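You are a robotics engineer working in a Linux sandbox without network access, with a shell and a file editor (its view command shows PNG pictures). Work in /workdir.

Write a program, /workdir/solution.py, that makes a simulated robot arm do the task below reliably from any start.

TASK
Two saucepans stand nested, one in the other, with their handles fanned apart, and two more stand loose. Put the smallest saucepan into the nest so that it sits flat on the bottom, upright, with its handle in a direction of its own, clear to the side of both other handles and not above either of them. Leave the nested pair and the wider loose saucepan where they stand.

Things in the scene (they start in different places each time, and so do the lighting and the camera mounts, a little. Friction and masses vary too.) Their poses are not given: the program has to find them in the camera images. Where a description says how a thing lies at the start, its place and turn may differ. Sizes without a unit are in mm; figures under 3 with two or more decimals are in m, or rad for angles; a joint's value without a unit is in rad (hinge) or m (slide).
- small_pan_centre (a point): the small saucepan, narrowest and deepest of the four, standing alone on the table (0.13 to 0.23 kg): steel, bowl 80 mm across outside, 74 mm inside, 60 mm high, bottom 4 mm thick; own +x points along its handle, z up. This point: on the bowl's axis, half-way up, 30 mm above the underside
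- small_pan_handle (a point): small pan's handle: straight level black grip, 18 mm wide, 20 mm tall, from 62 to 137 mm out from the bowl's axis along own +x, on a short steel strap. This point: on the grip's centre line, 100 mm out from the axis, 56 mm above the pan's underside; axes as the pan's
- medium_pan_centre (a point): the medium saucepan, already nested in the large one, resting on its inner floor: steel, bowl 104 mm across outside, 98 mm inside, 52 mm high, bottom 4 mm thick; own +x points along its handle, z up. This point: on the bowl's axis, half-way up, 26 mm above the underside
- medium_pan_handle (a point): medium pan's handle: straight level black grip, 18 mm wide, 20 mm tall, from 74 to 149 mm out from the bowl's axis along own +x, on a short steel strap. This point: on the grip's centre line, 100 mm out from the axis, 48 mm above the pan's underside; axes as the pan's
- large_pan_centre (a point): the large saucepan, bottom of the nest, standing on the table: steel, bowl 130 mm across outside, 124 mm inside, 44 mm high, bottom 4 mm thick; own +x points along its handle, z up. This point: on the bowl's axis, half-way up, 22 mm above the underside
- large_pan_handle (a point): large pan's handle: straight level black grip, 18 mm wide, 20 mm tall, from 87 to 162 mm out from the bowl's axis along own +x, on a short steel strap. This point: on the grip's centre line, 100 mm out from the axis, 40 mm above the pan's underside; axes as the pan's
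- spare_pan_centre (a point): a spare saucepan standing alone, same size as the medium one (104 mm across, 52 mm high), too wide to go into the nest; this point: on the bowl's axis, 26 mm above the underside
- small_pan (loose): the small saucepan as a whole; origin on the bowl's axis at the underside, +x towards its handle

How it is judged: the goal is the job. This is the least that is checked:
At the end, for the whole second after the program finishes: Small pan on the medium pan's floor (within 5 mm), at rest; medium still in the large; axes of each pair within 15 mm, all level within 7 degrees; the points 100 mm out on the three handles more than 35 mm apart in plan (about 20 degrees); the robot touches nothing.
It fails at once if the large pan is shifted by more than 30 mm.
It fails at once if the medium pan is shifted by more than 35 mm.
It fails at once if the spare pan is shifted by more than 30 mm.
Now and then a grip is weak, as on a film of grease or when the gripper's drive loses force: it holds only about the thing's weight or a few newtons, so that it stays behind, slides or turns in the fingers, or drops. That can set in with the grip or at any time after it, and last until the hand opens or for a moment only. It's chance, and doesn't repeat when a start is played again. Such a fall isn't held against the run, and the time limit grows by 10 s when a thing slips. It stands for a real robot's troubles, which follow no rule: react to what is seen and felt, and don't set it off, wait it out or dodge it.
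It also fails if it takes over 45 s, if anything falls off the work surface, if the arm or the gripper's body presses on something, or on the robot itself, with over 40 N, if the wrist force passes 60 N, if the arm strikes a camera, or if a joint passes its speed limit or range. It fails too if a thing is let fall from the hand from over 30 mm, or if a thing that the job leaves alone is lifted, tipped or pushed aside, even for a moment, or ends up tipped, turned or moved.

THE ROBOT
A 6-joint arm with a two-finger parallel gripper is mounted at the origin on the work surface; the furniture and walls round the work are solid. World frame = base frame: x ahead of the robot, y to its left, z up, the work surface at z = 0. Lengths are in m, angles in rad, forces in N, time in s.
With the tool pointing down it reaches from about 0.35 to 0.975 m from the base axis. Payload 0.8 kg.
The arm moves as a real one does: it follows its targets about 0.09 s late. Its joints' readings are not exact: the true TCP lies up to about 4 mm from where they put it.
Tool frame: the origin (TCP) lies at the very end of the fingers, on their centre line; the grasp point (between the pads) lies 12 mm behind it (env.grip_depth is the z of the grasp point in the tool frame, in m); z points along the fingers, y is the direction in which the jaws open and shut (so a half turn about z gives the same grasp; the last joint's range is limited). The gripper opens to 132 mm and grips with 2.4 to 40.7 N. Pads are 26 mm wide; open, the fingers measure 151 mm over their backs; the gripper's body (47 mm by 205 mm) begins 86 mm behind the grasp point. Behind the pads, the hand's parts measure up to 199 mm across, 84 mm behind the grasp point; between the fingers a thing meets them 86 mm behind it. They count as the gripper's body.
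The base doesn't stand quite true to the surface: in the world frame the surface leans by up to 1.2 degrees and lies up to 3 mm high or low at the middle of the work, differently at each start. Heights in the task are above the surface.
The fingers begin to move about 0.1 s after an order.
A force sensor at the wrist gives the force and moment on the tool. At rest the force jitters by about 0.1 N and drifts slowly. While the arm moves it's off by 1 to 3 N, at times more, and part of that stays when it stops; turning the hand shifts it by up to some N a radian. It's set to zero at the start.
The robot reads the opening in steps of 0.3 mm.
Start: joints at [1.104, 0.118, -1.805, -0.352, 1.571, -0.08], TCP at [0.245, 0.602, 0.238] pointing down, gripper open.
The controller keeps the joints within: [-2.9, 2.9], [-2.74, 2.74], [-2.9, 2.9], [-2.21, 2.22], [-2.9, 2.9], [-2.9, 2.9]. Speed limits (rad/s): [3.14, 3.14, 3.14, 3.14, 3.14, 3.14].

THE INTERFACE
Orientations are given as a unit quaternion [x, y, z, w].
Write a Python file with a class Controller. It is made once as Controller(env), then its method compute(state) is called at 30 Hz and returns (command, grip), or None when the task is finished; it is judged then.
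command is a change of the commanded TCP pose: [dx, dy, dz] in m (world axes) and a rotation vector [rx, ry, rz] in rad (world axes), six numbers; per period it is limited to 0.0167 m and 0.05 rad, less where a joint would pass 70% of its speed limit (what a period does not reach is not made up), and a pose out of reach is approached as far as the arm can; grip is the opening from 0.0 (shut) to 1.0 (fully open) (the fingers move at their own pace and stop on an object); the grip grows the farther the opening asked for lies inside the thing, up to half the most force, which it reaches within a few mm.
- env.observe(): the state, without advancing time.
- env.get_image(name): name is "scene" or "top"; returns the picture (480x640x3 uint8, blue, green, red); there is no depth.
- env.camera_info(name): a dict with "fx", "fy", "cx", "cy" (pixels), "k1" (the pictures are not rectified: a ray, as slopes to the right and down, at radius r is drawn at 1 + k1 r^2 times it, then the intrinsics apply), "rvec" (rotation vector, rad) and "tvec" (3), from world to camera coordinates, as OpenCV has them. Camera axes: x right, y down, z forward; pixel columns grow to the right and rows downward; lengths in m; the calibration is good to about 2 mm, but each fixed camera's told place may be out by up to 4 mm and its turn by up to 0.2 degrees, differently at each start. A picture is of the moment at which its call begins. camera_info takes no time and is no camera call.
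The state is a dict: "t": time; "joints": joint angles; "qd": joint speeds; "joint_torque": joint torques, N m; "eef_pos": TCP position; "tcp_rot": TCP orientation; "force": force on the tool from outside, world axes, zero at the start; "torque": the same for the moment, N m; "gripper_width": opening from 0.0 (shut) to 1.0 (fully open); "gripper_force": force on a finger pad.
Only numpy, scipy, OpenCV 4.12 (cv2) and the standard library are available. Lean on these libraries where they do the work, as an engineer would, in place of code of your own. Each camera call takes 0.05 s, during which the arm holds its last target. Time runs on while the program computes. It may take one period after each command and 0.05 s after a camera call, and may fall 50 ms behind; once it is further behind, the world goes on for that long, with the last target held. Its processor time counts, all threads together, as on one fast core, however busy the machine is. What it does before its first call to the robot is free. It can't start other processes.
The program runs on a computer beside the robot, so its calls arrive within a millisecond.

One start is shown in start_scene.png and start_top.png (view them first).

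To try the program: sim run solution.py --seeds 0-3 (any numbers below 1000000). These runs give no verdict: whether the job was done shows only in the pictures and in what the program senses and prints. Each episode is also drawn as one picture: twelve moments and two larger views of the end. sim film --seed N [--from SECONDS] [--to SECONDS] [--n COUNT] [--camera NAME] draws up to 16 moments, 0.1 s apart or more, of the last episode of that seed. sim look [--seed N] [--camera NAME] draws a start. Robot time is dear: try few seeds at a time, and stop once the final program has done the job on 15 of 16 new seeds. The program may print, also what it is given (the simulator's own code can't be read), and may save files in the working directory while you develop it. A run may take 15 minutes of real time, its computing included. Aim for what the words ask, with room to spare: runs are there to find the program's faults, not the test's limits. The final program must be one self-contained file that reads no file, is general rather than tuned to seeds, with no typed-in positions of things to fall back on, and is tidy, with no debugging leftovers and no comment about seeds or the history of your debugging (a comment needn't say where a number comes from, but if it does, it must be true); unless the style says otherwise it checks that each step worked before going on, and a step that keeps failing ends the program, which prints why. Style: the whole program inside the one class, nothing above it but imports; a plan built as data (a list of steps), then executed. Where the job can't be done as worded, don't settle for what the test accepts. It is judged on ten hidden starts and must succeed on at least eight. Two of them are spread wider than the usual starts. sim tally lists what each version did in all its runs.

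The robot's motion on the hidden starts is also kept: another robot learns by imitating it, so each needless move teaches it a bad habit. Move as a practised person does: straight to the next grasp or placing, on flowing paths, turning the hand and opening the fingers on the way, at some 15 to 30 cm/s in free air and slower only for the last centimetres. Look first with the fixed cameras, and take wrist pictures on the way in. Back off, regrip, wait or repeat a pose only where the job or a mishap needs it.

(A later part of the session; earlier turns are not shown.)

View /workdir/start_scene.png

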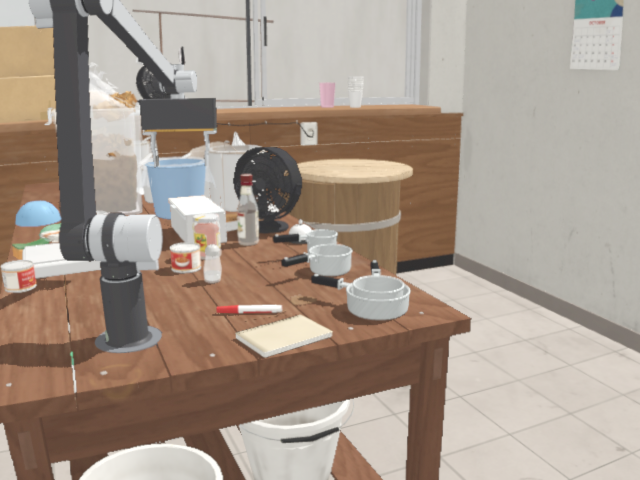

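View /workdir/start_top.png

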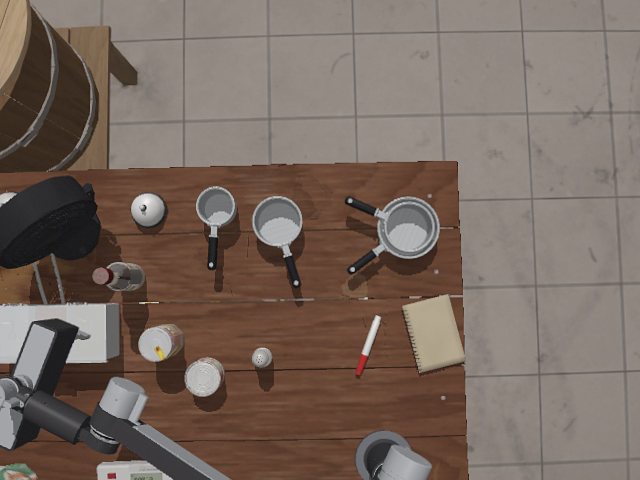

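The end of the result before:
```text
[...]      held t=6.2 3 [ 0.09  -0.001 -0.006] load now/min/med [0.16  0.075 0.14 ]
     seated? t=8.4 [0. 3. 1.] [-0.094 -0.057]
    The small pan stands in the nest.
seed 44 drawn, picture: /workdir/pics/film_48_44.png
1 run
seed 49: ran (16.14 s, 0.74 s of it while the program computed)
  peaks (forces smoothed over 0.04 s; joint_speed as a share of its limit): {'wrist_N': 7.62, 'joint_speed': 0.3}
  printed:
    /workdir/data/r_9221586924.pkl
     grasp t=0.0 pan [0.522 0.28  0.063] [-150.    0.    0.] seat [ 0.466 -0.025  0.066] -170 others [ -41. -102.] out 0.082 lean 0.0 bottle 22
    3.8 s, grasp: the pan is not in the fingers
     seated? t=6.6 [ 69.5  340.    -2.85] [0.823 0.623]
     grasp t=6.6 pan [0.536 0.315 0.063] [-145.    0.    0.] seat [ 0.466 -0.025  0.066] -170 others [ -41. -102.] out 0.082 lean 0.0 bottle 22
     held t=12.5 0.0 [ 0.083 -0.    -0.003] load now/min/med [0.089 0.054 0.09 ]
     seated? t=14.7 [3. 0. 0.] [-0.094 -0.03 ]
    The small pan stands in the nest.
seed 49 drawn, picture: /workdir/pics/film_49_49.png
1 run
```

```bash
cd /workdir; sed 's/0, .017, 0/0, -.007, 0/' perch.py > perch2.py; sim run perch2.py --seeds 86; awk 'length>120' solution.py; wc -l solution.py; sed -n 1,470p solution.py
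```

```text
seed 86: ran (16.28 s, 0.72 s of it while the program computed)
  peaks (forces smoothed over 0.04 s; joint_speed as a share of its limit): {'wrist_N': 7.49, 'joint_speed': 0.37}
  printed:
    /workdir/data/r_9261537467.pkl
     grasp t=0.0 pan [0.482 0.106 0.061] [-34.   0.   0.] seat [ 0.518 -0.026  0.071] -44 others [ 173. -111.] out 0.082 lean 0.0 bottle 0
    4.5 s, grasp: the pan is not in the fingers
     seated? t=7.3 [-66. 154. -10.] [0.847 0.3  ]
     grasp t=7.3 pan [0.452 0.128 0.061] [-28.   0.   0.] seat [ 0.518 -0.026  0.071] -48 others [ 173. -111.] out 0.082 lean 0.0 bottle 0
     held t=12.5 0.0 [ 0.08   0.003 -0.001] load now/min/med [0.155 0.063 0.114]
     seated? t=14.9 [ 2.  0. -1.] [-0.091 -0.028]
    The small pan stands in the nest.
seed 86 drawn, picture: /workdir/pics/film_50_86.png
1 run
781 solution.py
from collections import Counter, deque

import cv2
import numpy as np
from scipy import ndimage
from scipy.interpolate import BSpline
from scipy.spatial.distance import cdist
from scipy.spatial.transform import Rotation


class Controller:
    """Takes the small saucepan by its handle and stands it in the nest.

    A pan's pose is the centre of its rim and a rotation with +x along the handle.
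    Each step is a generator of commands that returns None, or what went wrong.
    """

    # Radius and height of the bright line that each pan's rim shows.
    SMALL = (0.0395, 0.059)
    MEDIUM = (0.0515, 0.055)
    LARGE = (0.0645, 0.043)
    SPARE = (0.0515, 0.051)
    RIM_STEP = 0.012                        # a nested pan's rim above that of the pan round it
    TOE = np.array([-0.040, 0.0, -0.059])   # the edge of the small pan's bottom opposite the handle
    HANDLE_WIDTH = 0.018
    GRASP_DROP = 0.004                      # the grasp point below the rim
    HOVER = 0.095                           # the pan above its seat while it is lined up
    CARRY_HEIGHT = 0.170
    CLEAR_HEIGHT = 0.238

    START, START_YAW = (0.245, 0.602, 0.238), 1.184     # the arm's commanded start pose
    PERIOD = 1 / 30
    SPEED, CREEP, ACCEL, TURN_RATE = 0.28, 0.025, 0.6, 1.1
    JAW_SPAN, OPENINGS = 0.132, (0.035, 0.046)
    WRIST_RANGE, WRIST_HEIGHT, NEAREST_REACH = 2.6, 0.28, 0.37
    UP = np.array([0.0, 0.0, 1.0])
    LEVEL = Rotation.identity()

    LANDED = "the pan rests on the floor of the nest"
    UNSEEN = "the pans were not all found"
    WEAK = "the fingers grip too weakly"
    SLIPPED = "the pan was felt to slip"
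    TURNED = "the pan has moved in the fingers"
    HANGING = "the pan hangs so that it cannot be seated"
    BLOCKED = "the pan does not come down on the floor of the nest"
    PERCHED = "a finger came down on something"
    BUMPED = "the hand ran into something"
    LOST = "the pan is not in the fingers"
    ASTRAY = "the pan is not where it was put"
    UNFOUND = "the small pan is not to be seen with its opening up"

    def __init__(self, env):
        cv2.setNumThreads(1)
        self.env = env
        self.state = None
        self.recent = deque(maxlen=9)
        self.pos = np.array(self.START)
        self.rot = Rotation.from_euler("xz", [np.pi, self.START_YAW])
        self.velocity, self.trim = np.zeros(3), np.zeros(3)
        self.trail = deque([self.pos], maxlen=4)    # the oldest of these targets is where the arm should be now
        self.grip = 1.0
        self.camera_shift = {"top": np.zeros(3), "scene": np.zeros(3)}
        self.sidestep, self.retreat_side = 0.0, 1
        self.done = False
        self.commands = self.execute(*self.build_plan())

    def compute(self, state):
        self.state = state
        self.recent.append(state)
        return next(self.commands, None)

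    # ------------------------------------------------------------------ plan

    def build_plan(self):
        """The list of steps, and for each fault how often it is mended and the steps that then replace the rest."""
        bring = [self.carry, self.line_up, self.lower, self.let_go, self.withdraw]
        job = [self.reach, self.grasp, *bring]
        search = [self.let_go, self.stand_back, self.find_again, *job]
        plan = [self.survey, *job]
        remedies = {
            self.UNSEEN: (3, plan),
            self.PERCHED: (2, [self.shift_aside, *job]),
            self.WEAK: (3, [self.let_go, self.grasp, *bring]),
            self.SLIPPED: (5, [self.inspect, *bring]),
            self.TURNED: (4, bring),
            self.BLOCKED: (3, bring),
            self.HANGING: (3, [self.set_down, self.let_go, self.find_at_hand, *job]),
            self.BUMPED: (2, [self.shift_aside, *search]),
            self.LOST: (3, search),
            self.ASTRAY: (3, search),
            self.UNFOUND: (1, search),
        }
        return plan, remedies

    def execute(self, plan, remedies):
        steps, faults = deque(plan), Counter()
        while not self.done:
            step = steps.popleft()
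            fault = yield from step()
            if fault:
                faults[fault] += 1
                print(f"{self.state['t']:.1f} s, {step.__name__}: {fault}")
                tries, remedy = remedies[fault]
                if faults[fault] > tries:
                    print(f"Giving up: {fault}.")
                    return
                steps = deque(remedy)
        print("The small pan stands in the nest.")

    # ------------------------------------------------------------------ steps of the job

    def survey(self):
        """Find the pans, their handles, the bottle and the free parts of the table."""
        top, scene = views = self.first_views = self.look()
        large, large_score = self.find_rim(top, self.LARGE)
        small, small_score = self.find_rim(top, self.SMALL)
        medium, (medium_score,) = self.fit_rim([top], large + self.RIM_STEP * self.UP, self.MEDIUM, (0.012, 0.012, 0))
        spare, _ = self.find_rim(top, self.SPARE, away_from=large)
        nest_handles = self.find_handles(top, [(large, self.LARGE), (medium, self.MEDIUM)], most=2)
        handles = self.find_handles(top, [(small, self.SMALL)])
        if min(large_score, medium_score, small_score) < 0.25 or len(nest_handles) < 2 or len(handles) < 1:
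            yield from self.hold(0.2)
            return self.UNSEEN
        self.nest_handles, bearing = nest_handles, handles[0]
        self.spare_outline = self.outline(spare, self.SPARE, self.find_handles(top, [(spare, self.SPARE)]))
        self.top_eye = -top["rot"].T @ top["tvec"]
        vacated = np.vstack(np.linspace(small, self.outline(small, self.SMALL, handles), 6))
        self.room_at, self.to_clutter = self.map_free_table(top, vacated)

        # Register the cameras on the nest: they meet half-way across the scene camera's view.
        seen, _ = self.fit_rim([scene], large, self.LARGE, (0.018, 0, 0.021))
        half_gap = (seen - large) * (0.5, 0, 0)
        self.camera_shift["top"] -= half_gap
        self.camera_shift["scene"] += half_gap
        rise = self.fit_height(views, large + half_gap, self.LARGE, seen[2])[2] - self.LARGE[1]
        medium, _ = self.fit_rim([top], medium + half_gap + rise * self.UP, self.MEDIUM, (0.006, 0.006, 0))
        small = self.fit_height(views, small + half_gap, self.SMALL, self.SMALL[1] + rise)

        # An error of height that both pans share is mostly the camera's, not the table's.
        shared = 0.7 * np.mean([medium[2] - self.MEDIUM[1], small[2] - self.SMALL[1]]) * self.UP
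        for shift in self.camera_shift.values():
            shift += shared
        self.seat = medium - shared + self.RIM_STEP * self.UP
        self.pan = small - shared, Rotation.from_euler("z", bearing)
        self.bottle = self.find_bottle(views, small)

    def reach(self):
        """Pass over the clutter and come down astride the handle, with the fingers no wider than there is room for."""
        pos, rot = self.choose_grasp()
        pos = pos + self.pan[1].apply([0, self.sidestep, 0])
        self.opening = np.clip(self.finger_room(self.pivot[0]) - 0.003, *self.OPENINGS)
        self.grip = self.opening / self.JAW_SPAN
        above = np.r_[pos[:2], self.pos[2]]
        if above[2] - pos[2] > 0.06:
            way = [(above + 3 * self.pos) / 4, above, pos + 0.04 * self.UP, pos]
        else:
            way = [above, pos]
        bumped = self.force_watch(12, self.BUMPED)

        def watch():
            upward = self.last("force")[:, 2]
            if self.state["eef_pos"][2] < pos[2] + 0.03 and upward[-2:].min() - np.median(upward[:5]) > 3.5:
                return self.PERCHED
            return bumped()

        return (yield from self.glide(way, rot, watch))

    def grasp(self):
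        """Close gently, so that the handle squares itself between the pads before they squeeze."""
        for count in range(1, 12):
            self.grip = (0.016 + (self.opening - 0.016) * 0.72 ** count) / self.JAW_SPAN
            yield from self.hold(self.PERIOD)
            if count == 4:      # the fingers are only now starting to move
                self.empty_moment = np.median(self.jaw_moments()[-5:])
        self.grip = 0.0
        for _ in range(15):
            if self.state["gripper_force"] > 15:
                break
            yield from self.hold(self.PERIOD)
        if not self.holding():
            return self.LOST
        self.grasp_height, self.least_load, self.sidestep = self.state["eef_pos"][2], 0.03, 0.0
        return self.WEAK if self.state["gripper_force"] < 10 else None

    def carry(self):
        """Lift the pan and swing it over the nest, feeling for a slip."""
        pos, rot = self.hand_pose(self.seat + self.HOVER * self.UP, self.seat_rot)
        distance = np.linalg.norm((pos - self.pos)[:2])
        height = max(min(self.CARRY_HEIGHT, pos[2] + 0.2 * distance), pos[2], self.pos[2])
        sag = ((self.rot * self.hand_on_pan[1].inv()).apply(self.pivot - self.TOE) - self.pivot + self.TOE)[2]
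        clear = np.r_[self.pos[:2], height + np.clip(sag, 0, distance)]
        way = [(2 * self.pos + clear) / 3, clear] if clear[2] - self.pos[2] > 0.01 else []
        return (yield from self.glide([*way, np.r_[pos[:2], height], pos], rot, self.slip_watch()))

    def line_up(self):
        """Measure the pan in the hand against the nest, which takes out the errors of arm and cameras."""
        before = self.hand_on_pan[1]
        fault = yield from self.inspect(settle=0.1)
        if fault is None and (self.hand_on_pan[1] * before.inv()).magnitude() > np.radians(5):
            return self.TURNED
        return fault

    def lower(self):
        """Go down into the nest until its floor takes the pan's weight."""
        pos, rot = self.hand_pose(self.seat, self.seat_rot)
        free = np.median(self.last("force")[:, 2])

        def watch():
            gap = self.state["eef_pos"][2] - pos[2]
            pads = self.last("gripper_force", 3)
            if not self.holding():
                return self.LOST
            if gap > 0.045 and pads[-1] > max(15, pads.min() + 0.5):     # caught again while still above the rim
                return self.SLIPPED
            if self.last("force", 2)[:, 2].min() - free > (1.5 if gap < 0.004 else 4.5):
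                return self.BLOCKED if gap > 0.022 else self.LANDED

        way = [pos + height * self.UP for height in (self.HOVER - 0.008, 0.06, -0.012)]
        event = yield from self.glide(way, rot, watch, speed=0.15, slow_end=0.017)
        return None if event == self.LANDED else event

    def let_go(self):
        self.grip = self.opening / self.JAW_SPAN
        for _ in range(20):
            if self.state["gripper_width"] * self.JAW_SPAN > self.HANDLE_WIDTH + 0.009:
                break
            yield from self.hold(self.PERIOD)

    def withdraw(self):
        """Rise clear of the handle and see that the rim lies level, as deep as it should."""
        yield from self.glide([self.pos + 0.06 * self.UP], self.rot)
        centre, scores = self.fit_rim(self.look(), self.seat, self.SMALL, (0.012, 0.012, 0.012))
        _, when_empty = self.fit_rim(self.first_views, centre, self.SMALL, (0, 0, 0))
        self.done = scores.sum() > when_empty.sum() + 0.5 and self.is_seated(centre, self.seat_rot)
        if not self.done:
            return self.ASTRAY

    # ------------------------------------------------------------------ steps after a mishap

    def inspect(self, settle=0.3):
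        """See how the pan lies in the fingers and whether it can be seated from this grip."""
        yield from self.hold(settle)
        if not self.holding():
            return self.LOST
        load = self.load()
        turn = self.locate_held()
        if turn is None or self.state["gripper_force"] < 10:
            return self.HANGING
        if turn > np.radians(5) and load < 0.05:
            return self.HANGING
        if self.airborne(8):
            self.least_load = min(self.least_load, load - 0.06)
        pos, rot = self.hand_pose(self.seat, self.seat_rot)
        back = rot.apply(-self.UP)
        lean, wrist = np.degrees(np.arccos(min(back[2], 1))), pos + self.WRIST_HEIGHT * back
        if lean > 35 or (lean > 7 and np.hypot(*wrist[:2]) < self.NEAREST_REACH - 0.03):
            return self.HANGING

    def shift_aside(self):
        """Lift the fingers off what they met; aim next to the roomier side of the handle, or else to the other."""
        centre, pan_rot = self.pan
        left, right = self.to_other_pans(centre + pan_rot.apply([self.pivot + (0, y, 0) for y in (0.01, -0.01)]))
        self.sidestep = -self.sidestep or np.copysign(0.006, left - right)
        yield from self.glide([self.pos + 0.035 * self.UP], self.rot)

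    def set_down(self):
        """Stand a drooping pan on its toe on a free patch of table and roll it down onto its bottom."""
        pan_rot = self.rot * self.hand_on_pan[1].inv()
        bearing, droop = self.bearing_and_droop(pan_rot)
        spoke = self.pivot - self.TOE
        toe = self.pos + self.rot.apply(self.env.grip_depth * self.UP) - pan_rot.apply(spoke)
        floor = np.clip(self.pan[0][2] - self.SMALL[1], -0.008, 0.008)
        grounded = toe[2] < floor + 0.015 and droop < np.radians(45)
        place, turn = (toe - self.TOE[0] * self.heading(bearing), 0.0) if grounded else self.choose_patch(bearing)
        flat = Rotation.from_euler("z", bearing + turn)
        hand = Rotation.from_euler("z", turn) * self.rot
        self.pan = np.r_[place[:2], floor + self.SMALL[1]], flat

        # The hand arcs about the toe. A pan that hangs near its balance is first tipped back by the wrist.
        start = min(droop, np.arctan2(spoke[0], spoke[2]))
        tipped = Rotation.from_rotvec(flat.apply([0, np.clip(droop - 0.75, 0, 0.6), 0])) * hand
        spokes = Rotation.from_euler("y", np.linspace(-start, 0, 7)[:, None]).apply(spoke)
        arc = self.pan[0] + flat.apply(self.TOE + spokes) - hand.apply(self.env.grip_depth * self.UP)

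        def dropped():
            return not self.holding()

        def pressing():
            return self.last("force", 2)[:, 2].min() - free

        def ease():
            """Slacken a firm grip so that the handle turns between the pads."""
            if pressing() > 4 and self.grip == 0:
                self.grip = self.state["gripper_width"] - 0.0005 / self.JAW_SPAN
            return pressing() > 32 or dropped()

        free = np.median(self.last("force")[:, 2])
        if not grounded:
            open_way = self.room_at(np.linspace(self.pos, arc[0], 30)[10:]).min() > 0.045 and toe[2] < floor + 0.03
            height = max(self.pos[2], floor + np.linalg.norm(spoke) + (0.005 if open_way else 0.065))
            risen, above = np.r_[self.pos[:2], height], np.r_[arc[0, :2], height]
            way = [(self.pos + 2 * risen) / 3, *np.linspace(risen, above, 6), arc[0] + 0.015 * self.UP]
            if (yield from self.glide(way, tipped, dropped, speed=0.2)):
                return self.LOST
            yield from self.glide([arc[0] - 0.005 * self.UP], tipped, lambda: pressing() > 2, speed=0.04)
        if (yield from self.glide([*arc[1:-1], arc[-1] - 0.002 * self.UP], hand, ease, speed=0.1)):
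            return self.ASTRAY

    def find_at_hand(self):
        """Find the pan that stands between the open fingers."""
        yield from self.hold(0.2)
        centre, scores = self.fit_rim(self.look(), self.pan[0], self.SMALL, (0.024, 0.024, 0.012))
        out, aside, _ = self.pan[1].inv().apply(self.pos - centre)
        if scores.sum() < 0.55 or abs(aside) > 0.012:
            return self.ASTRAY
        self.pan = centre + self.pan[1].apply([0, aside / 2, 0]), self.pan[1]

    def stand_back(self):
        """Rise and swing the arm out of the top camera's view of the place it has left."""
        here, radius = self.azimuth(self.pos), np.clip(np.hypot(*self.pos[:2]), 0.42, 0.56)
        if self.pos[2] < self.CLEAR_HEIGHT - 0.001:
            self.retreat_side = 1 if here < self.azimuth(self.top_eye) else -1
        swing = np.clip(here + self.retreat_side * 0.28 / radius, -0.6, 1.15) - here
        away = radius * self.heading(here + swing) + self.CLEAR_HEIGHT * self.UP
        yaw = self.azimuth(self.rot.apply([0, 1, 0])) + np.pi / 2
        way = [np.r_[self.pos[:2], height] for height in ((self.pos[2] + self.CLEAR_HEIGHT) / 2, self.CLEAR_HEIGHT)]
        yield from self.glide([*way, away], Rotation.from_euler("xz", [np.pi, yaw + swing]))

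    def find_again(self):
        """Find the small pan wherever it has come to rest, standing or leaning on something."""
        yield from self.hold(0.1)
        top, _ = views = self.look()
        nest, scores = self.fit_rim(views, self.seat - self.RIM_STEP * self.UP, self.MEDIUM, (0.018, 0.018, 0))
        if scores[0] > 0.25:
            self.seat = nest + self.RIM_STEP * self.UP
        spare, score = self.find_rim(top, self.SPARE, away_from=nest)
        if score > 0.25:
            self.spare_outline = self.outline(spare, self.SPARE, self.find_handles(top, [(spare, self.SPARE)]))
        for guess, reach in self.likely_places(top, spare):
            centre, lean, _ = self.fit_lean(views, guess + 0.015 * self.UP, self.leans(0.8, 0.2), (reach, reach, 0.03))
            finer = [self.LEVEL, *self.leans(0.15, 0.05) * lean]
            centre, lean, scores = self.fit_lean(views, centre, finer, (0.003, 0.003, 0.003))
            handles = self.find_handles(top, [(centre, self.SMALL)], most=3, lean=lean)
            if scores[0] > 0.28 and scores.sum() > 0.6 and len(handles):
                poses = [(centre, lean * Rotation.from_euler("z", bearing)) for bearing in handles]
                self.pan = min(poses, key=self.on_other_handle)
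                self.done = self.is_seated(*self.pan)
                return None
        return self.UNFOUND

    def likely_places(self, top, spare):
        """Where to seek a lost pan and how widely, the quickest searches first."""
        yield self.find_rim(top, self.SMALL)[0], 0.009
        yield self.seat, 0.012
        fits = [self.find_rim(top, self.SMALL, lean) for lean in self.leans(0.8, 0.27)]
        yield max(fits, key=lambda fit: fit[1])[0], 0.009
        yield self.seat, 0.03
        yield spare + self.RIM_STEP * self.UP, 0.021

    # ------------------------------------------------------------------ choices

    def choose_grasp(self):
        """Choose the grip and the handle's final direction together, for the least turning of the hand."""
        centre, pan_rot = self.pan
        bearing, pitch, _ = pan_rot.as_euler("ZYX")
        grips = [(out, lean) for out in (0.082, 0.094, 0.106, 0.118) for lean in (0, 0.25, 0.5, -0.25, -0.5)]
        out, lean = min(grips, key=lambda grip: self.grip_cost(*grip))
        self.pivot, grip = np.array([out, 0, -self.GRASP_DROP]), Rotation.from_euler("xy", [np.pi, lean - pitch])
        offset = self.pivot - grip.apply(self.env.grip_depth * self.UP)
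        pos = centre + pan_rot.apply(offset)

        turns = np.radians(np.arange(-170, 171, 5))
        places = self.seat + self.pivot[0] * self.heading(bearing + turns)
        seat_costs = abs(turns) + [self.seat_cost(bearing + turn, lean - pitch) for turn in turns]
        options = []
        for hand in (grip, grip * Rotation.from_euler("z", np.pi)):
            swing = (pan_rot * hand * self.rot.inv()).as_euler("ZYX")[0]
            wrist = np.maximum(abs(self.wrist_at(pos, swing)), abs(self.wrist_at(places, swing + turns)))
            costs = seat_costs + 0.7 * abs(swing) + 100 * (abs(swing) > 2.6) + 1000 * (wrist > self.WRIST_RANGE)
            options.append((costs.min(), hand, turns[costs.argmin()]))
        _, hand, turn = min(options, key=lambda option: option[0])
        self.hand_on_pan = offset, hand
        self.seat_rot = Rotation.from_euler("z", bearing + turn)
        return pos, pan_rot * hand

    def grip_cost(self, out, lean):
        """Penalty on a grip that is far out or leaning, or short of room beside the bottle or the other pans."""
        centre, pan_rot = self.pan
        grasp = centre + pan_rot.apply([out, 0, -self.GRASP_DROP])
        hand = Rotation.from_euler("xyz", [np.pi, lean, pan_rot.as_euler("ZYX")[0]])
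        neck = (self.bottle[:, None] - np.outer(np.linspace(-0.01, 0.07, 5), self.UP)).reshape(-1, 3)
        from_body = (neck - grasp) @ hand.as_matrix() + 0.126 * self.UP
        body_room = np.linalg.norm((abs(from_body) - (0.024, 0.103, 0.042)).clip(0), axis=1).min(initial=1)
        wrist = grasp - hand.apply(self.WRIST_HEIGHT * self.UP)
        shortfalls = [0.022 - body_room, 0.04 - self.finger_room(out), 0.3 - np.hypot(*wrist[:2]), lean, -lean, out]
        return np.clip(shortfalls, 0, None) @ (1, 1, 0.2, 0.008, 0.016, 0.12)

    def finger_room(self, out):
        """Distance to other things from the stretch of the handle that the pads would cover."""
        centre, pan_rot = self.pan
        stretch = centre + pan_rot.apply([[out + along, 0, 0] for along in (-0.013, 0, 0.013)])
        return min(self.to_other_pans(stretch).min(), max(self.to_clutter(stretch).min(), 0.036))

    def on_other_handle(self, pose):
        centre, rot = pose
        return self.to_other_pans(centre + rot.apply([[0.09, 0, 0], [0.11, 0, 0], [0.13, 0, 0]])).max() < 0.018

    def to_other_pans(self, points):
        """Each point's distance in plan from the rims and handles of the spare pan and the nest."""
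        pans = np.vstack([self.spare_outline, self.outline(self.seat, self.LARGE, self.nest_handles)])
        return cdist(points[:, :2], pans[:, :2]).min(1)

    def seat_cost(self, bearing, lean):
        """Penalty on a final handle direction that is short of room, reach or a view from above."""
        out, side = self.heading(bearing), self.heading(bearing + np.pi / 2)
        hand = self.seat + self.pivot[0] * out
        wrist = hand + self.WRIST_HEIGHT * np.sin(lean) * out
        apart = abs(self.wrap(bearing - self.nest_handles)).min()
        parts = np.array([hand + 0.025 * side, hand - 0.025 * side, self.seat + 0.11 * out, self.seat + 0.135 * out])
        room = cdist(parts[:, :2], self.spare_outline[:, :2]).min()
        shortfalls = [1.2 - apart, 0.85 - apart, 0.035 - room, self.NEAREST_REACH - np.hypot(*wrist[:2]),
                      0.6 - self.rim_in_view(wrist)]
        return np.clip(shortfalls, 0, None) @ (3, 50, 500, 500, 8)

    def rim_in_view(self, wrist):
        """The share of the rim over the nest that the forearm leaves to the top camera; the far side counts more."""
        around = np.arange(0, 2 * np.pi, 0.2)
        rim = self.seat + self.SMALL[0] * self.heading(around)
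        sight_lines = rim + (self.top_eye - rim) * self.WRIST_HEIGHT / (self.top_eye[2] - self.seat[2])
        forearm = np.linspace(wrist, wrist - 0.22 * self.heading(self.azimuth(wrist) - 0.09), 23)
        clear = cdist(sight_lines[:, :2], forearm[:, :2]).min(1) > 0.026
        return np.average(clear, weights=1 + 0.6 * np.cos(around - self.azimuth(self.seat - self.top_eye)))

    def choose_patch(self, bearing):
        """A near place on bare wood for the pan, and the turn that makes it fit there."""
        places = self.work_area(0.0, 0.008).reshape(-1, 3)
        discs = (-0.08, 0.045), (-0.04, 0.045), (0.0, 0.045), (0.08, 0.035), (0.13, 0.015)  # what it sweeps
        options = []
        for turn in np.radians(np.arange(-90, 91, 15)):
            out = self.heading(bearing + turn)
            margin = np.min([self.room_at(places + along * out) - radius for along, radius in discs], 0)
            toes, hands = (places + self.TOE[0] * out)[:, :2], (places + self.pivot[0] * out)[:, :2]
            barred = ((np.linalg.norm([toes, hands], axis=2).min(0) < self.NEAREST_REACH)
                      | (abs(self.wrist_at(hands, turn)) > self.WRIST_RANGE)
                      | (cdist(hands, self.bottle[:, :2]).min(1, initial=1) < 0.14))
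            costs = (np.linalg.norm(toes - self.pos[:2], axis=1) + 0.1 * abs(turn)
                     + 20 * (0.02 - margin).clip(0) + 10 * barred)
            options.append((costs.min(), places[costs.argmin()], turn))
        return min(options, key=lambda option: option[0])[1:]

    def is_seated(self, centre, rot):
        bearing, pitch, roll = rot.as_euler("ZYX")
        error = centre - self.seat
        return (np.hypot(*error[:2]) < 0.013 and abs(error[2]) < 0.0045 and np.hypot(pitch, roll) < 0.09
                and abs(self.wrap(bearing - self.nest_handles)).min() > 0.6)

    def hand_pose(self, centre, pan_rot):
        offset, rot = self.hand_on_pan
        return centre + pan_rot.apply(offset), pan_rot * rot

    def wrist_at(self, pos, turn):
        """The last joint's angle once the hand has gone to pos and turned about the vertical."""
        return self.state["joints"][5] + self.azimuth(pos) - self.azimuth(self.pos) - turn

    # ------------------------------------------------------------------ motion

    def command(self, pos, rot):
        """Make this the target, trimmed against the arm's tendency to stray sideways from its path."""
        stray = (self.state["eef_pos"] - self.trail[0]).clip(-0.008, 0.008) * (1, 1, 0)
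        trim_change = -0.12 * (0.8 * stray + self.trim)
```

```bash
cd /workdir; python3 - <<'E'
s=open('solution.py').read()
def rep(a,b,n=1):
    global s
    assert s.count(a)==n,a
    s=s.replace(a,b)
rep("out, aside, _ = self.pan[1].inv().apply(self.pos - centre)","aside = self.pan[1].inv().apply(self.pos - centre)[1]")
rep('''        return min(self.to_other_pans(stretch).min(), max(''','''        # The clutter's outline is coarse, so it only narrows the opening and hardly moves the grip.
        return min(self.to_other_pans(stretch).min(), max(''')
rep('''        sag = ((self.rot''','''        # A pan that droops after a slip is lifted higher by as much as its toe has sunk.
        sag = ((self.rot''')
rep('''        from_body = (neck - grasp) @ hand.as_matrix() + 0.126 * self.UP
        body_room = np.linalg.norm((abs(from_body) - (0.024, 0.103, 0.042))''','''        from_body = (neck - grasp) @ hand.as_matrix() + self.BODY_BEHIND * self.UP
        body_room = np.linalg.norm((abs(from_body) - self.BODY_HALF_SIZE)''')
rep('''    WRIST_RANGE,''','''    BODY_HALF_SIZE, BODY_BEHIND = (0.024, 0.103, 0.042), 0.126      # the gripper's body, a box behind the grasp point
    WRIST_RANGE,''')
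rep("    LANDED = ","    # What a step can report; all but the first are faults.\n    LANDED = ")
rep("  # what it sweeps\n","\n")
rep("        discs = (-0.08","        # The ground swept by pan and fingers, as (distance along the handle, radius) of discs.\n        discs = (-0.08")
open('solution.py','w').write(s)
E
(cat solution.py wrap.txt; echo; echo "Controller.OPENINGS = (0.052, 0.052)") > perch2.py; sim run perch2.py --seeds 86; sim tally | tail -4; sed -n 470,800p solution.py
```

```text
seed 86: ran (9.73 s, 0.1 s of it while the program computed)
  peaks (forces smoothed over 0.04 s; joint_speed as a share of its limit): {'wrist_N': 6.02, 'joint_speed': 0.41}
  printed:
    /workdir/data/r_9298233285.pkl
     grasp t=0.0 pan [0.486 0.112 0.061] [-34.   0.   0.] seat [ 0.518 -0.026  0.071] -44 others [ 173. -111.] out 0.082 lean 0.0 bottle 0
     held t=6.0 0.0 [ 0.074  0.003 -0.003] load now/min/med [0.079 0.038 0.086]
     seated? t=8.3 [ 1. -1. -1.] [-0.083 -0.016]
    The small pan stands in the nest.
seed 86 drawn, picture: /workdir/pics/film_51_86.png
1 run
version 27, perch2.py: 1 runs, on seeds 49; peak wrist force 8 N, highest fall 1 mm, largest shift of a thing to be left alone 0 mm
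version 28, perch2.py: 1 runs, on seeds 86; peak wrist force 8 N, highest fall 1 mm, largest shift of a thing to be left alone 0 mm
version 29, perch2.py: 1 runs, on seeds 86; peak wrist force 6 N, highest fall 0 mm, largest shift of a thing to be left alone 10 mm
The program as it stands hasn't run.
    # ------------------------------------------------------------------ motion

    def command(self, pos, rot):
        """Make this the target, trimmed against the arm's tendency to stray sideways from its path."""
        stray = (self.state["eef_pos"] - self.trail[0]).clip(-0.008, 0.008) * (1, 1, 0)
        trim_change = -0.12 * (0.8 * stray + self.trim)
        change = np.r_[pos - self.pos + trim_change, (rot * self.rot.inv()).as_rotvec()]
        self.pos, self.rot, self.velocity = pos, rot, (pos - self.pos) / self.PERIOD
        self.trim += trim_change
        self.trail.append(pos)
        return change, self.grip

    def hold(self, seconds):
        for _ in range(round(seconds / self.PERIOD)):
            yield self.command(self.pos, self.rot)

    def glide(self, way, rot, watch=lambda: None, speed=SPEED, slow_end=0.0):
        """Follow a spline with the given control points; brake and return what watch reports, if anything."""
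        points = np.vstack([self.pos, *way])
        degree = min(2, len(points) - 1)
        knots = np.pad(np.linspace(0, 1, len(points) - degree + 1), degree, "edge")
        path = BSpline(knots, points, degree)(np.linspace(0, 1, 201))
        steps = np.diff(path, axis=0)
        lengths = np.linalg.norm(steps, axis=1) + 1e-7
        travelled = np.r_[0, np.cumsum(lengths)]

        # The hand turns while it travels sideways, not while it rises or sinks.
        sideways = np.r_[0, np.cumsum(np.linalg.norm(steps[:, :2], axis=1) + 1e-7)]
        share = sideways / sideways[-1]
        start, turn = self.rot, (rot * self.rot.inv()).as_rotvec()

        # Limits on the squared speed from bends and turning, then from speeding up and slowing down.
        bend = np.linalg.norm(np.gradient(steps / lengths[:, None], axis=0), axis=1) / lengths
        twist = np.linalg.norm(turn) * np.diff(share) / lengths
        cruise = np.where(travelled[-1] - travelled[:-1] < slow_end, self.CREEP, speed)
        limit = 1 / np.max([bend / self.ACCEL, (twist / self.TURN_RATE) ** 2, cruise ** -2], 0)
        limit, gain = np.r_[0, limit[1:], 0], 2 * self.ACCEL * travelled
        speeding = gain + np.minimum.accumulate(limit - gain)
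        slowing = np.minimum.accumulate((limit + gain)[::-1])[::-1] - gain
        pace = np.sqrt(np.minimum(speeding, slowing).clip(1e-10))
        times = np.r_[0, np.cumsum(2 * lengths / (pace[1:] + pace[:-1]))]

        ticks = np.arange(0, times[-1] / self.PERIOD + 3) * self.PERIOD
        track = np.column_stack([np.interp(ticks, times, column) for column in (*path.T, share)])
        for row in ndimage.uniform_filter1d(track, 5, axis=0, mode="nearest"):
            yield self.command(row[:3], Rotation.from_rotvec(row[3] * turn) * start)
            event = watch()
            if event:
                yield from self.brake()
                return event

    def brake(self):
        """Stop quickly, taking back the part of a descent that the arm has not yet made."""
        lag = np.clip(self.state["eef_pos"][2] - self.pos[2] - 0.002, 0, 0.04) * (self.velocity[2] < 0)
        drift = np.r_[self.velocity[:2], max(self.velocity[2], 0)] * self.PERIOD
        count = 1 + int(np.linalg.norm(drift) / 0.002 + lag / 0.01)
        for left in np.linspace(1, 0, count + 1)[1:]:
            yield self.command(self.pos + left * drift + lag / count * self.UP, self.rot)

    # ------------------------------------------------------------------ touch

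    def last(self, key, count=9):
        return np.array([state[key] for state in self.recent])[-count:]

    def holding(self):
        return abs(self.state["gripper_width"] * self.JAW_SPAN - self.HANDLE_WIDTH) < 0.007

    def jaw_moments(self):
        """Recent moments about the jaws' axis, less that of the hand's own weight when it leans."""
        to_hand = Rotation.from_quat(self.last("tcp_rot")).inv()
        return to_hand.apply(self.last("torque"))[:, 1] + 0.85 * to_hand.apply(self.UP)[:, 0]

    def load(self):
        """The moment of the pan's weight about the jaws' axis, less that of the hand's inertia."""
        acceleration = 2 * np.polyfit(self.last("t") - self.state["t"], self.last("eef_pos"), 2)[0]
        moment = self.jaw_moments().mean() - self.empty_moment + 0.07 * self.rot.inv().apply(acceleration)[0]
        return -moment * self.hand_on_pan[1].apply([0, 1, 0])[1]

    def force_watch(self, limit, fault):
        rest = np.median(self.last("force"), 0)
        return lambda: fault if np.linalg.norm(self.last("force", 2) - rest, axis=1).min() > limit else None

    def airborne(self, count):
        """Whether the pan has been off its support for so many periods."""
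        return self.last("eef_pos", count)[:, 2].min() > self.grasp_height + 0.002

    def slip_watch(self):
        """A slip shows as a dip in the pads' force, or as a loss of the pan's moment."""
        light = deque([False] * 3, maxlen=3)
        knocked = self.force_watch(10, self.SLIPPED)

        def watch():
            if not self.holding():
                return self.LOST
            dip = np.median(self.last("gripper_force", 5)) - self.state["gripper_force"]
            if not self.airborne(3):
                return self.SLIPPED if self.state["gripper_force"] < 10 else None
            light.append(self.airborne(8) and self.load() < self.least_load)
            return self.SLIPPED if dip > 0.5 or all(light) else knocked()

        return watch

    # ------------------------------------------------------------------ vision

    def look(self):
        """The top and the scene view: calibration and layers of log brightness and colour."""
        views = []
        for name, contrast in (("top", 0.22), ("scene", 0.1)):
            blue, green, red = cv2.split(cv2.log(self.env.get_image(name).astype(np.float32) + 20))
            info = self.env.camera_info(name)
            steel = (blue + green) / 2
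            views.append(dict(info, name=name, rot=Rotation.from_rotvec(info["rvec"]).as_matrix(),
                              shift=self.camera_shift[name], contrast=contrast, steel=steel,
                              wood=2 * red - steel, warmth=red - green, crimson=red + blue - 2 * green))
        return views

    @staticmethod
    def project(view, points):
        x, y, z = np.moveaxis((points + view["shift"]) @ view["rot"].T + view["tvec"], -1, 0)
        scale = (1 + view["k1"] * (x * x + y * y) / (z * z)) / z
        return np.stack([view["fx"] * x * scale + view["cx"], view["fy"] * y * scale + view["cy"]], -1, dtype="float32")

    @staticmethod
    def sample(layer, pixels):
        return cv2.remap(layer, pixels, None, cv2.INTER_LINEAR, borderMode=cv2.BORDER_REPLICATE)

    def profile(self, view, middles, curve, offsets):
        """Brightness at pixel offsets outwards from a closed curve that is laid round each of the middles."""
        along = np.roll(curve, 1, 0) - np.roll(curve, -1, 0)
        across = along[:, ::-1] * np.float32([1, -1]) / (np.linalg.norm(along, axis=1, keepdims=True) + 1e-6)
        across *= np.sign(np.vdot(across, curve - curve.mean(0)))
        return [self.sample(view["steel"], middles[:, None] + (curve + offset * across)) for offset in offsets]

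    def bowl_score(self, view, centres, pan, rot):
        """For each centre, the share of the rim that shows as a thin bright line. As the line fades in some
        light, the dark wall inside it also counts from above, and the bowl's silhouette from the side."""
        radius, height = pan
        circle, axis = rot.apply(self.heading(np.radians(np.arange(0, 360, 7.5)))), rot.apply(self.UP)
        middles, anchor = self.project(view, centres), len(centres) // 2

        def drawn(points):
            return self.project(view, centres[anchor] + points) - middles[anchor]

        on, outside, inside = self.profile(view, middles, drawn(radius * circle), (0, 2, -2))
        line = np.tanh((on - np.maximum(outside, inside)) / view["contrast"]).clip(0).mean(1)
        if view["name"] == "top":
            return 0.8 * line + 0.3 * np.tanh((on - inside) / view["contrast"]).clip(0).mean(1) - 0.1
        rings = (0.002, 0.001), (-0.001, 0.006 - height), (-0.005, 0.001 - height)     # bead, wall, rounded bottom
        hull = cv2.convexHull(drawn(np.vstack([(radius + out) * circle + up * axis for out, up in rings])))[:, 0]
        lengths = np.cumsum(np.linalg.norm(hull - np.roll(hull, 1, 0), axis=1))
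        even = np.linspace(0, lengths[-1], 48, endpoint=False)
        hull = np.stack([np.interp(even, lengths, part, period=lengths[-1]) for part in hull.T], 1, dtype="float32")
        outside, inside = self.profile(view, middles, hull, (1, -1))
        edge = np.tanh((inside - outside) / 0.4)
        return line + np.maximum(edge, -0.5 * edge).mean(1) - 0.15

    def fit_rim(self, views, guess, pan, reach, rot=LEVEL):
        """The best centre for a rim within reach of a guess, and its score in each view; nearness breaks ties."""
        centre, spread = guess, max(0.015, *reach)
        for step in (0.003, 0.001):
            centres = centre + self.lattice(reach, step).reshape(-1, 3)
            scores = np.array([self.bowl_score(view, centres, pan, rot) for view in views])
            best = (scores.sum(0) - 0.15 * np.square((centres - guess) / spread).sum(1)).argmax()
            centre, reach = centres[best], np.minimum(reach, 0.002)
        return centre, scores[:, best]

    def fit_height(self, views, centre, pan, likely):
        """A rim's centre from both views; at the likely height if the scene camera cannot make it out."""
        guess = np.r_[centre[:2], likely]
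        fitted, scores = self.fit_rim(views, guess, pan, (0.006, 0.006, 0.015))
        return fitted if scores[1] > 0.2 else self.fit_rim(views[:1], guess, pan, (0.006, 0.006, 0))[0]

    def fit_lean(self, views, guess, leans, reach):
        """The small pan's best centre, lean and scores; level wins a near tie."""
        fits = [(lean, *self.fit_rim(views, guess, self.SMALL, reach, lean)) for lean in leans]
        lean, centre, scores = max(fits, key=lambda fit: fit[2].sum() + 0.1 * (fit[0].magnitude() == 0))
        return centre, lean, scores

    def find_rim(self, top, pan, lean=LEVEL, away_from=None):
        """Search the work area for a rim of this size; returns its centre and score."""
        radius, height = pan
        step = 0.002
        plane = self.work_area(height, step)
        plan = self.sample(top["steel"], self.project(top, plane))
        lines = cv2.morphologyEx(plan, cv2.MORPH_TOPHAT, cv2.getStructuringElement(cv2.MORPH_ELLIPSE, (5, 5)))
        patch = self.lattice((radius + 0.01,) * 2, step) @ np.linalg.inv(lean.as_matrix()[:2, :2]).T
        off = (np.linalg.norm(patch, axis=-1) - radius) / step
        kernel = sum(weight * np.exp(-(off - at) ** 2 / 1.5) for at, weight in ((0, 1), (3, -0.6), (-3, -0.4)))
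        votes = cv2.filter2D(np.tanh(lines / 0.2), -1, kernel)
        peaks = votes == cv2.dilate(votes, np.ones((15, 15)))
        guesses = plane[peaks][np.argsort(-votes[peaks])]
        if away_from is not None:
            guesses = guesses[np.linalg.norm(guesses - away_from, axis=1) > 0.08]
        fits = [self.fit_rim([top], guess, pan, (0.003, 0.003, 0), lean) for guess in guesses[:5]]
        centre, (score,) = max(fits, key=lambda fit: fit[1][0])
        return centre, score

    def find_handles(self, top, pans, most=1, lean=LEVEL):
        """The bearings of handles round (centre, pan) pairs that share an axis, the clearest first."""
        score = np.max([self.handle_scores(top, centre, pan, lean) for centre, pan in pans], 0)
        peaks = np.flatnonzero((score == ndimage.maximum_filter1d(score, 25, mode="wrap")) & (score > 0.12))
        return np.radians(peaks[np.argsort(-score[peaks])][:most])

    def handle_scores(self, top, centre, pan, lean):
        """For each degree of bearing, how clearly a black bar shows between a bright strap and a bright rivet."""
        bearings = np.radians(np.arange(360.0))
        out, side = (lean.apply(self.heading(bearings + turn))[:, None] for turn in (0, np.pi / 2))

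        def strip(layer, near, far, aside=0.0):
            points = centre + out * (pan[0] + np.linspace(near, far, 12))[:, None] + aside * side
            return self.sample(top[layer], self.project(top, points))

        bar = np.maximum(strip("wood", 0.03, 0.08, 0.005), strip("wood", 0.03, 0.08, -0.005))
        edges = np.mean([np.tanh((strip("wood", 0.03, 0.08, aside) - bar) / 0.8) for aside in (0.012, -0.012)], (0, 2))
        strap, rivet = strip("steel", 0.004, 0.018).mean(1), strip("steel", 0.083, 0.097).max(1)
        ends = np.tanh((np.minimum(strap, rivet) - strip("steel", 0.03, 0.08).mean(1)) / 0.4)
        return ndimage.gaussian_filter1d(edges.clip(0) * ends.clip(0), 1, mode="wrap")

    def find_bottle(self, views, near):
        """Points high enough to meet the gripper's body at which both views see the bottle's crimson cap."""
        points = (*near[:2], 0.19) + self.lattice((0.2, 0.3, 0.024), 0.006)
        points = points.reshape(len(points), -1, 3)
        layers = [cv2.blur(view["crimson"], (3, 3)) - np.median(view["crimson"][::8, ::8]) for view in views]
        score = np.minimum(*(self.sample(layer, self.project(view, points)) for layer, view in zip(layers, views)))
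        return points[score > 0.22]

    def map_free_table(self, top, vacated):
        """Two functions of points: the distance to the end of the bare wood, and to things that stand on it.
        The small pan's own place counts as bare."""
        step = 0.004
        table = self.work_area(0.04, step)

        def cells(points):
            return (points - table[0, 0])[:, :2].T / step

        def distance_to(mask):
            distances = step * ndimage.distance_transform_edt(~mask)
            return lambda points: ndimage.map_coordinates(distances, cells(points), order=1)

        warmth = self.sample(cv2.medianBlur(top["warmth"], 5), self.project(top, table))
        elsewhere = np.ones(warmth.shape, bool)
        elsewhere.flat[np.ravel_multi_index(cells(vacated).round().astype(int), warmth.shape, mode="clip")] = False
        to_pan = step * ndimage.distance_transform_edt(elsewhere)
        wood, steel = np.percentile(warmth[to_pan < 0.06], 70), np.median(warmth[~elsewhere])
        bare = (warmth > 0.4 * wood + 0.6 * steel) | (to_pan < 0.018)
        things = ndimage.binary_opening(ndimage.binary_fill_holes(bare) & ~bare, iterations=2)
        return distance_to(~bare), distance_to(things)

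    def locate_held(self):
        """Update the pan's pose in the hand. Returns how far it has turned there, or None if it is not seen."""
        pos, hand = np.array(self.state["eef_pos"]), Rotation.from_quat(self.state["tcp_rot"])
        views = self.look()
        grasp = pos + hand.apply(self.env.grip_depth * self.UP)
        expected = hand * self.hand_on_pan[1].inv()

        def attempt(degrees, slide=0.0):
            rot = expected * Rotation.from_euler("y", -degrees, degrees=True)
            guess = grasp - rot.apply(self.pivot + (slide, 0, 0))
            centre, scores = self.fit_rim(views, guess, self.SMALL, (0.015, 0.015, 0.012), rot)
            return scores.sum() + 0.1 * (degrees == 0), degrees, centre, rot

        def best(fits):
            return max(fits, key=lambda fit: fit[0])

        fit = best(attempt(degrees) for degrees in (-3, 0, 3, 6))
        if fit[0] < 0.75 or fit[1] not in (0, 3):
            fit = best([fit, *(attempt(degrees) for degrees in range(-18, 109, 6)),
                        *(attempt(degrees, 0.027) for degrees in range(30, 97, 6))])
            slide = fit[3].inv().apply(grasp - fit[2])[0] - self.pivot[0]
            fit = best([fit, attempt(fit[1] - 2, slide), attempt(fit[1] + 2, slide)])
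        score, degrees, centre, rot = fit
        seen = score > 0.6
        if not seen:
            # Out of sight under the hand, it is taken to hang freely.
            rot = expected * Rotation.from_euler("y", self.bearing_and_droop(expected)[1] - np.radians(75))
            centre = grasp - rot.apply(self.pivot)
        self.pivot = rot.inv().apply(grasp - centre)
        self.hand_on_pan = rot.inv().apply(pos - centre), rot.inv() * hand
        return np.radians(degrees) if seen else None

    # ------------------------------------------------------------------ geometry

    def outline(self, centre, pan, bearings):
        """Points along a pan's rim and along handles in the given directions."""
        rim = pan[0] * self.heading(np.arange(0, 2 * np.pi, 0.1))
        handles = [np.outer(pan[0] + np.linspace(0, 0.1, 21), self.heading(bearing)) for bearing in bearings]
        return centre + np.vstack([rim, *handles])

    def bearing_and_droop(self, pan_rot):
        """The direction of a held pan's handle in plan, and the angle by which its bowl hangs down."""
        bearing = self.azimuth(pan_rot.apply([0, 1, 0])) - np.pi / 2
        return bearing, -(Rotation.from_euler("z", -bearing) * pan_rot).as_rotvec()[1]

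    def work_area(self, height, step):
        """A level grid over the space in front of the robot."""
        return (0.5, 0.15, height) + self.lattice((0.32, 0.52, 0), step)[:, :, 0]

    def leans(self, most, step):
        vectors = self.lattice((most, most, 0), step).reshape(-1, 3)
        return Rotation.from_rotvec(vectors[np.linalg.norm(vectors, axis=1) < most + step / 2])

    @staticmethod
    def lattice(reach, step):
        axes = [step * np.arange(-round(half / step), round(half / step) + 1) for half in reach]
        return np.stack(np.meshgrid(*axes, indexing="ij"), -1)

    @staticmethod
    def heading(angle):
        return np.stack([np.cos(angle), np.sin(angle), np.zeros_like(angle)], -1)

    @staticmethod
    def azimuth(point):
        return np.arctan2(point[..., 1], point[..., 0])

    @staticmethod
    def wrap(angle):
        return (angle + np.pi) % (2 * np.pi) - np.pi
```

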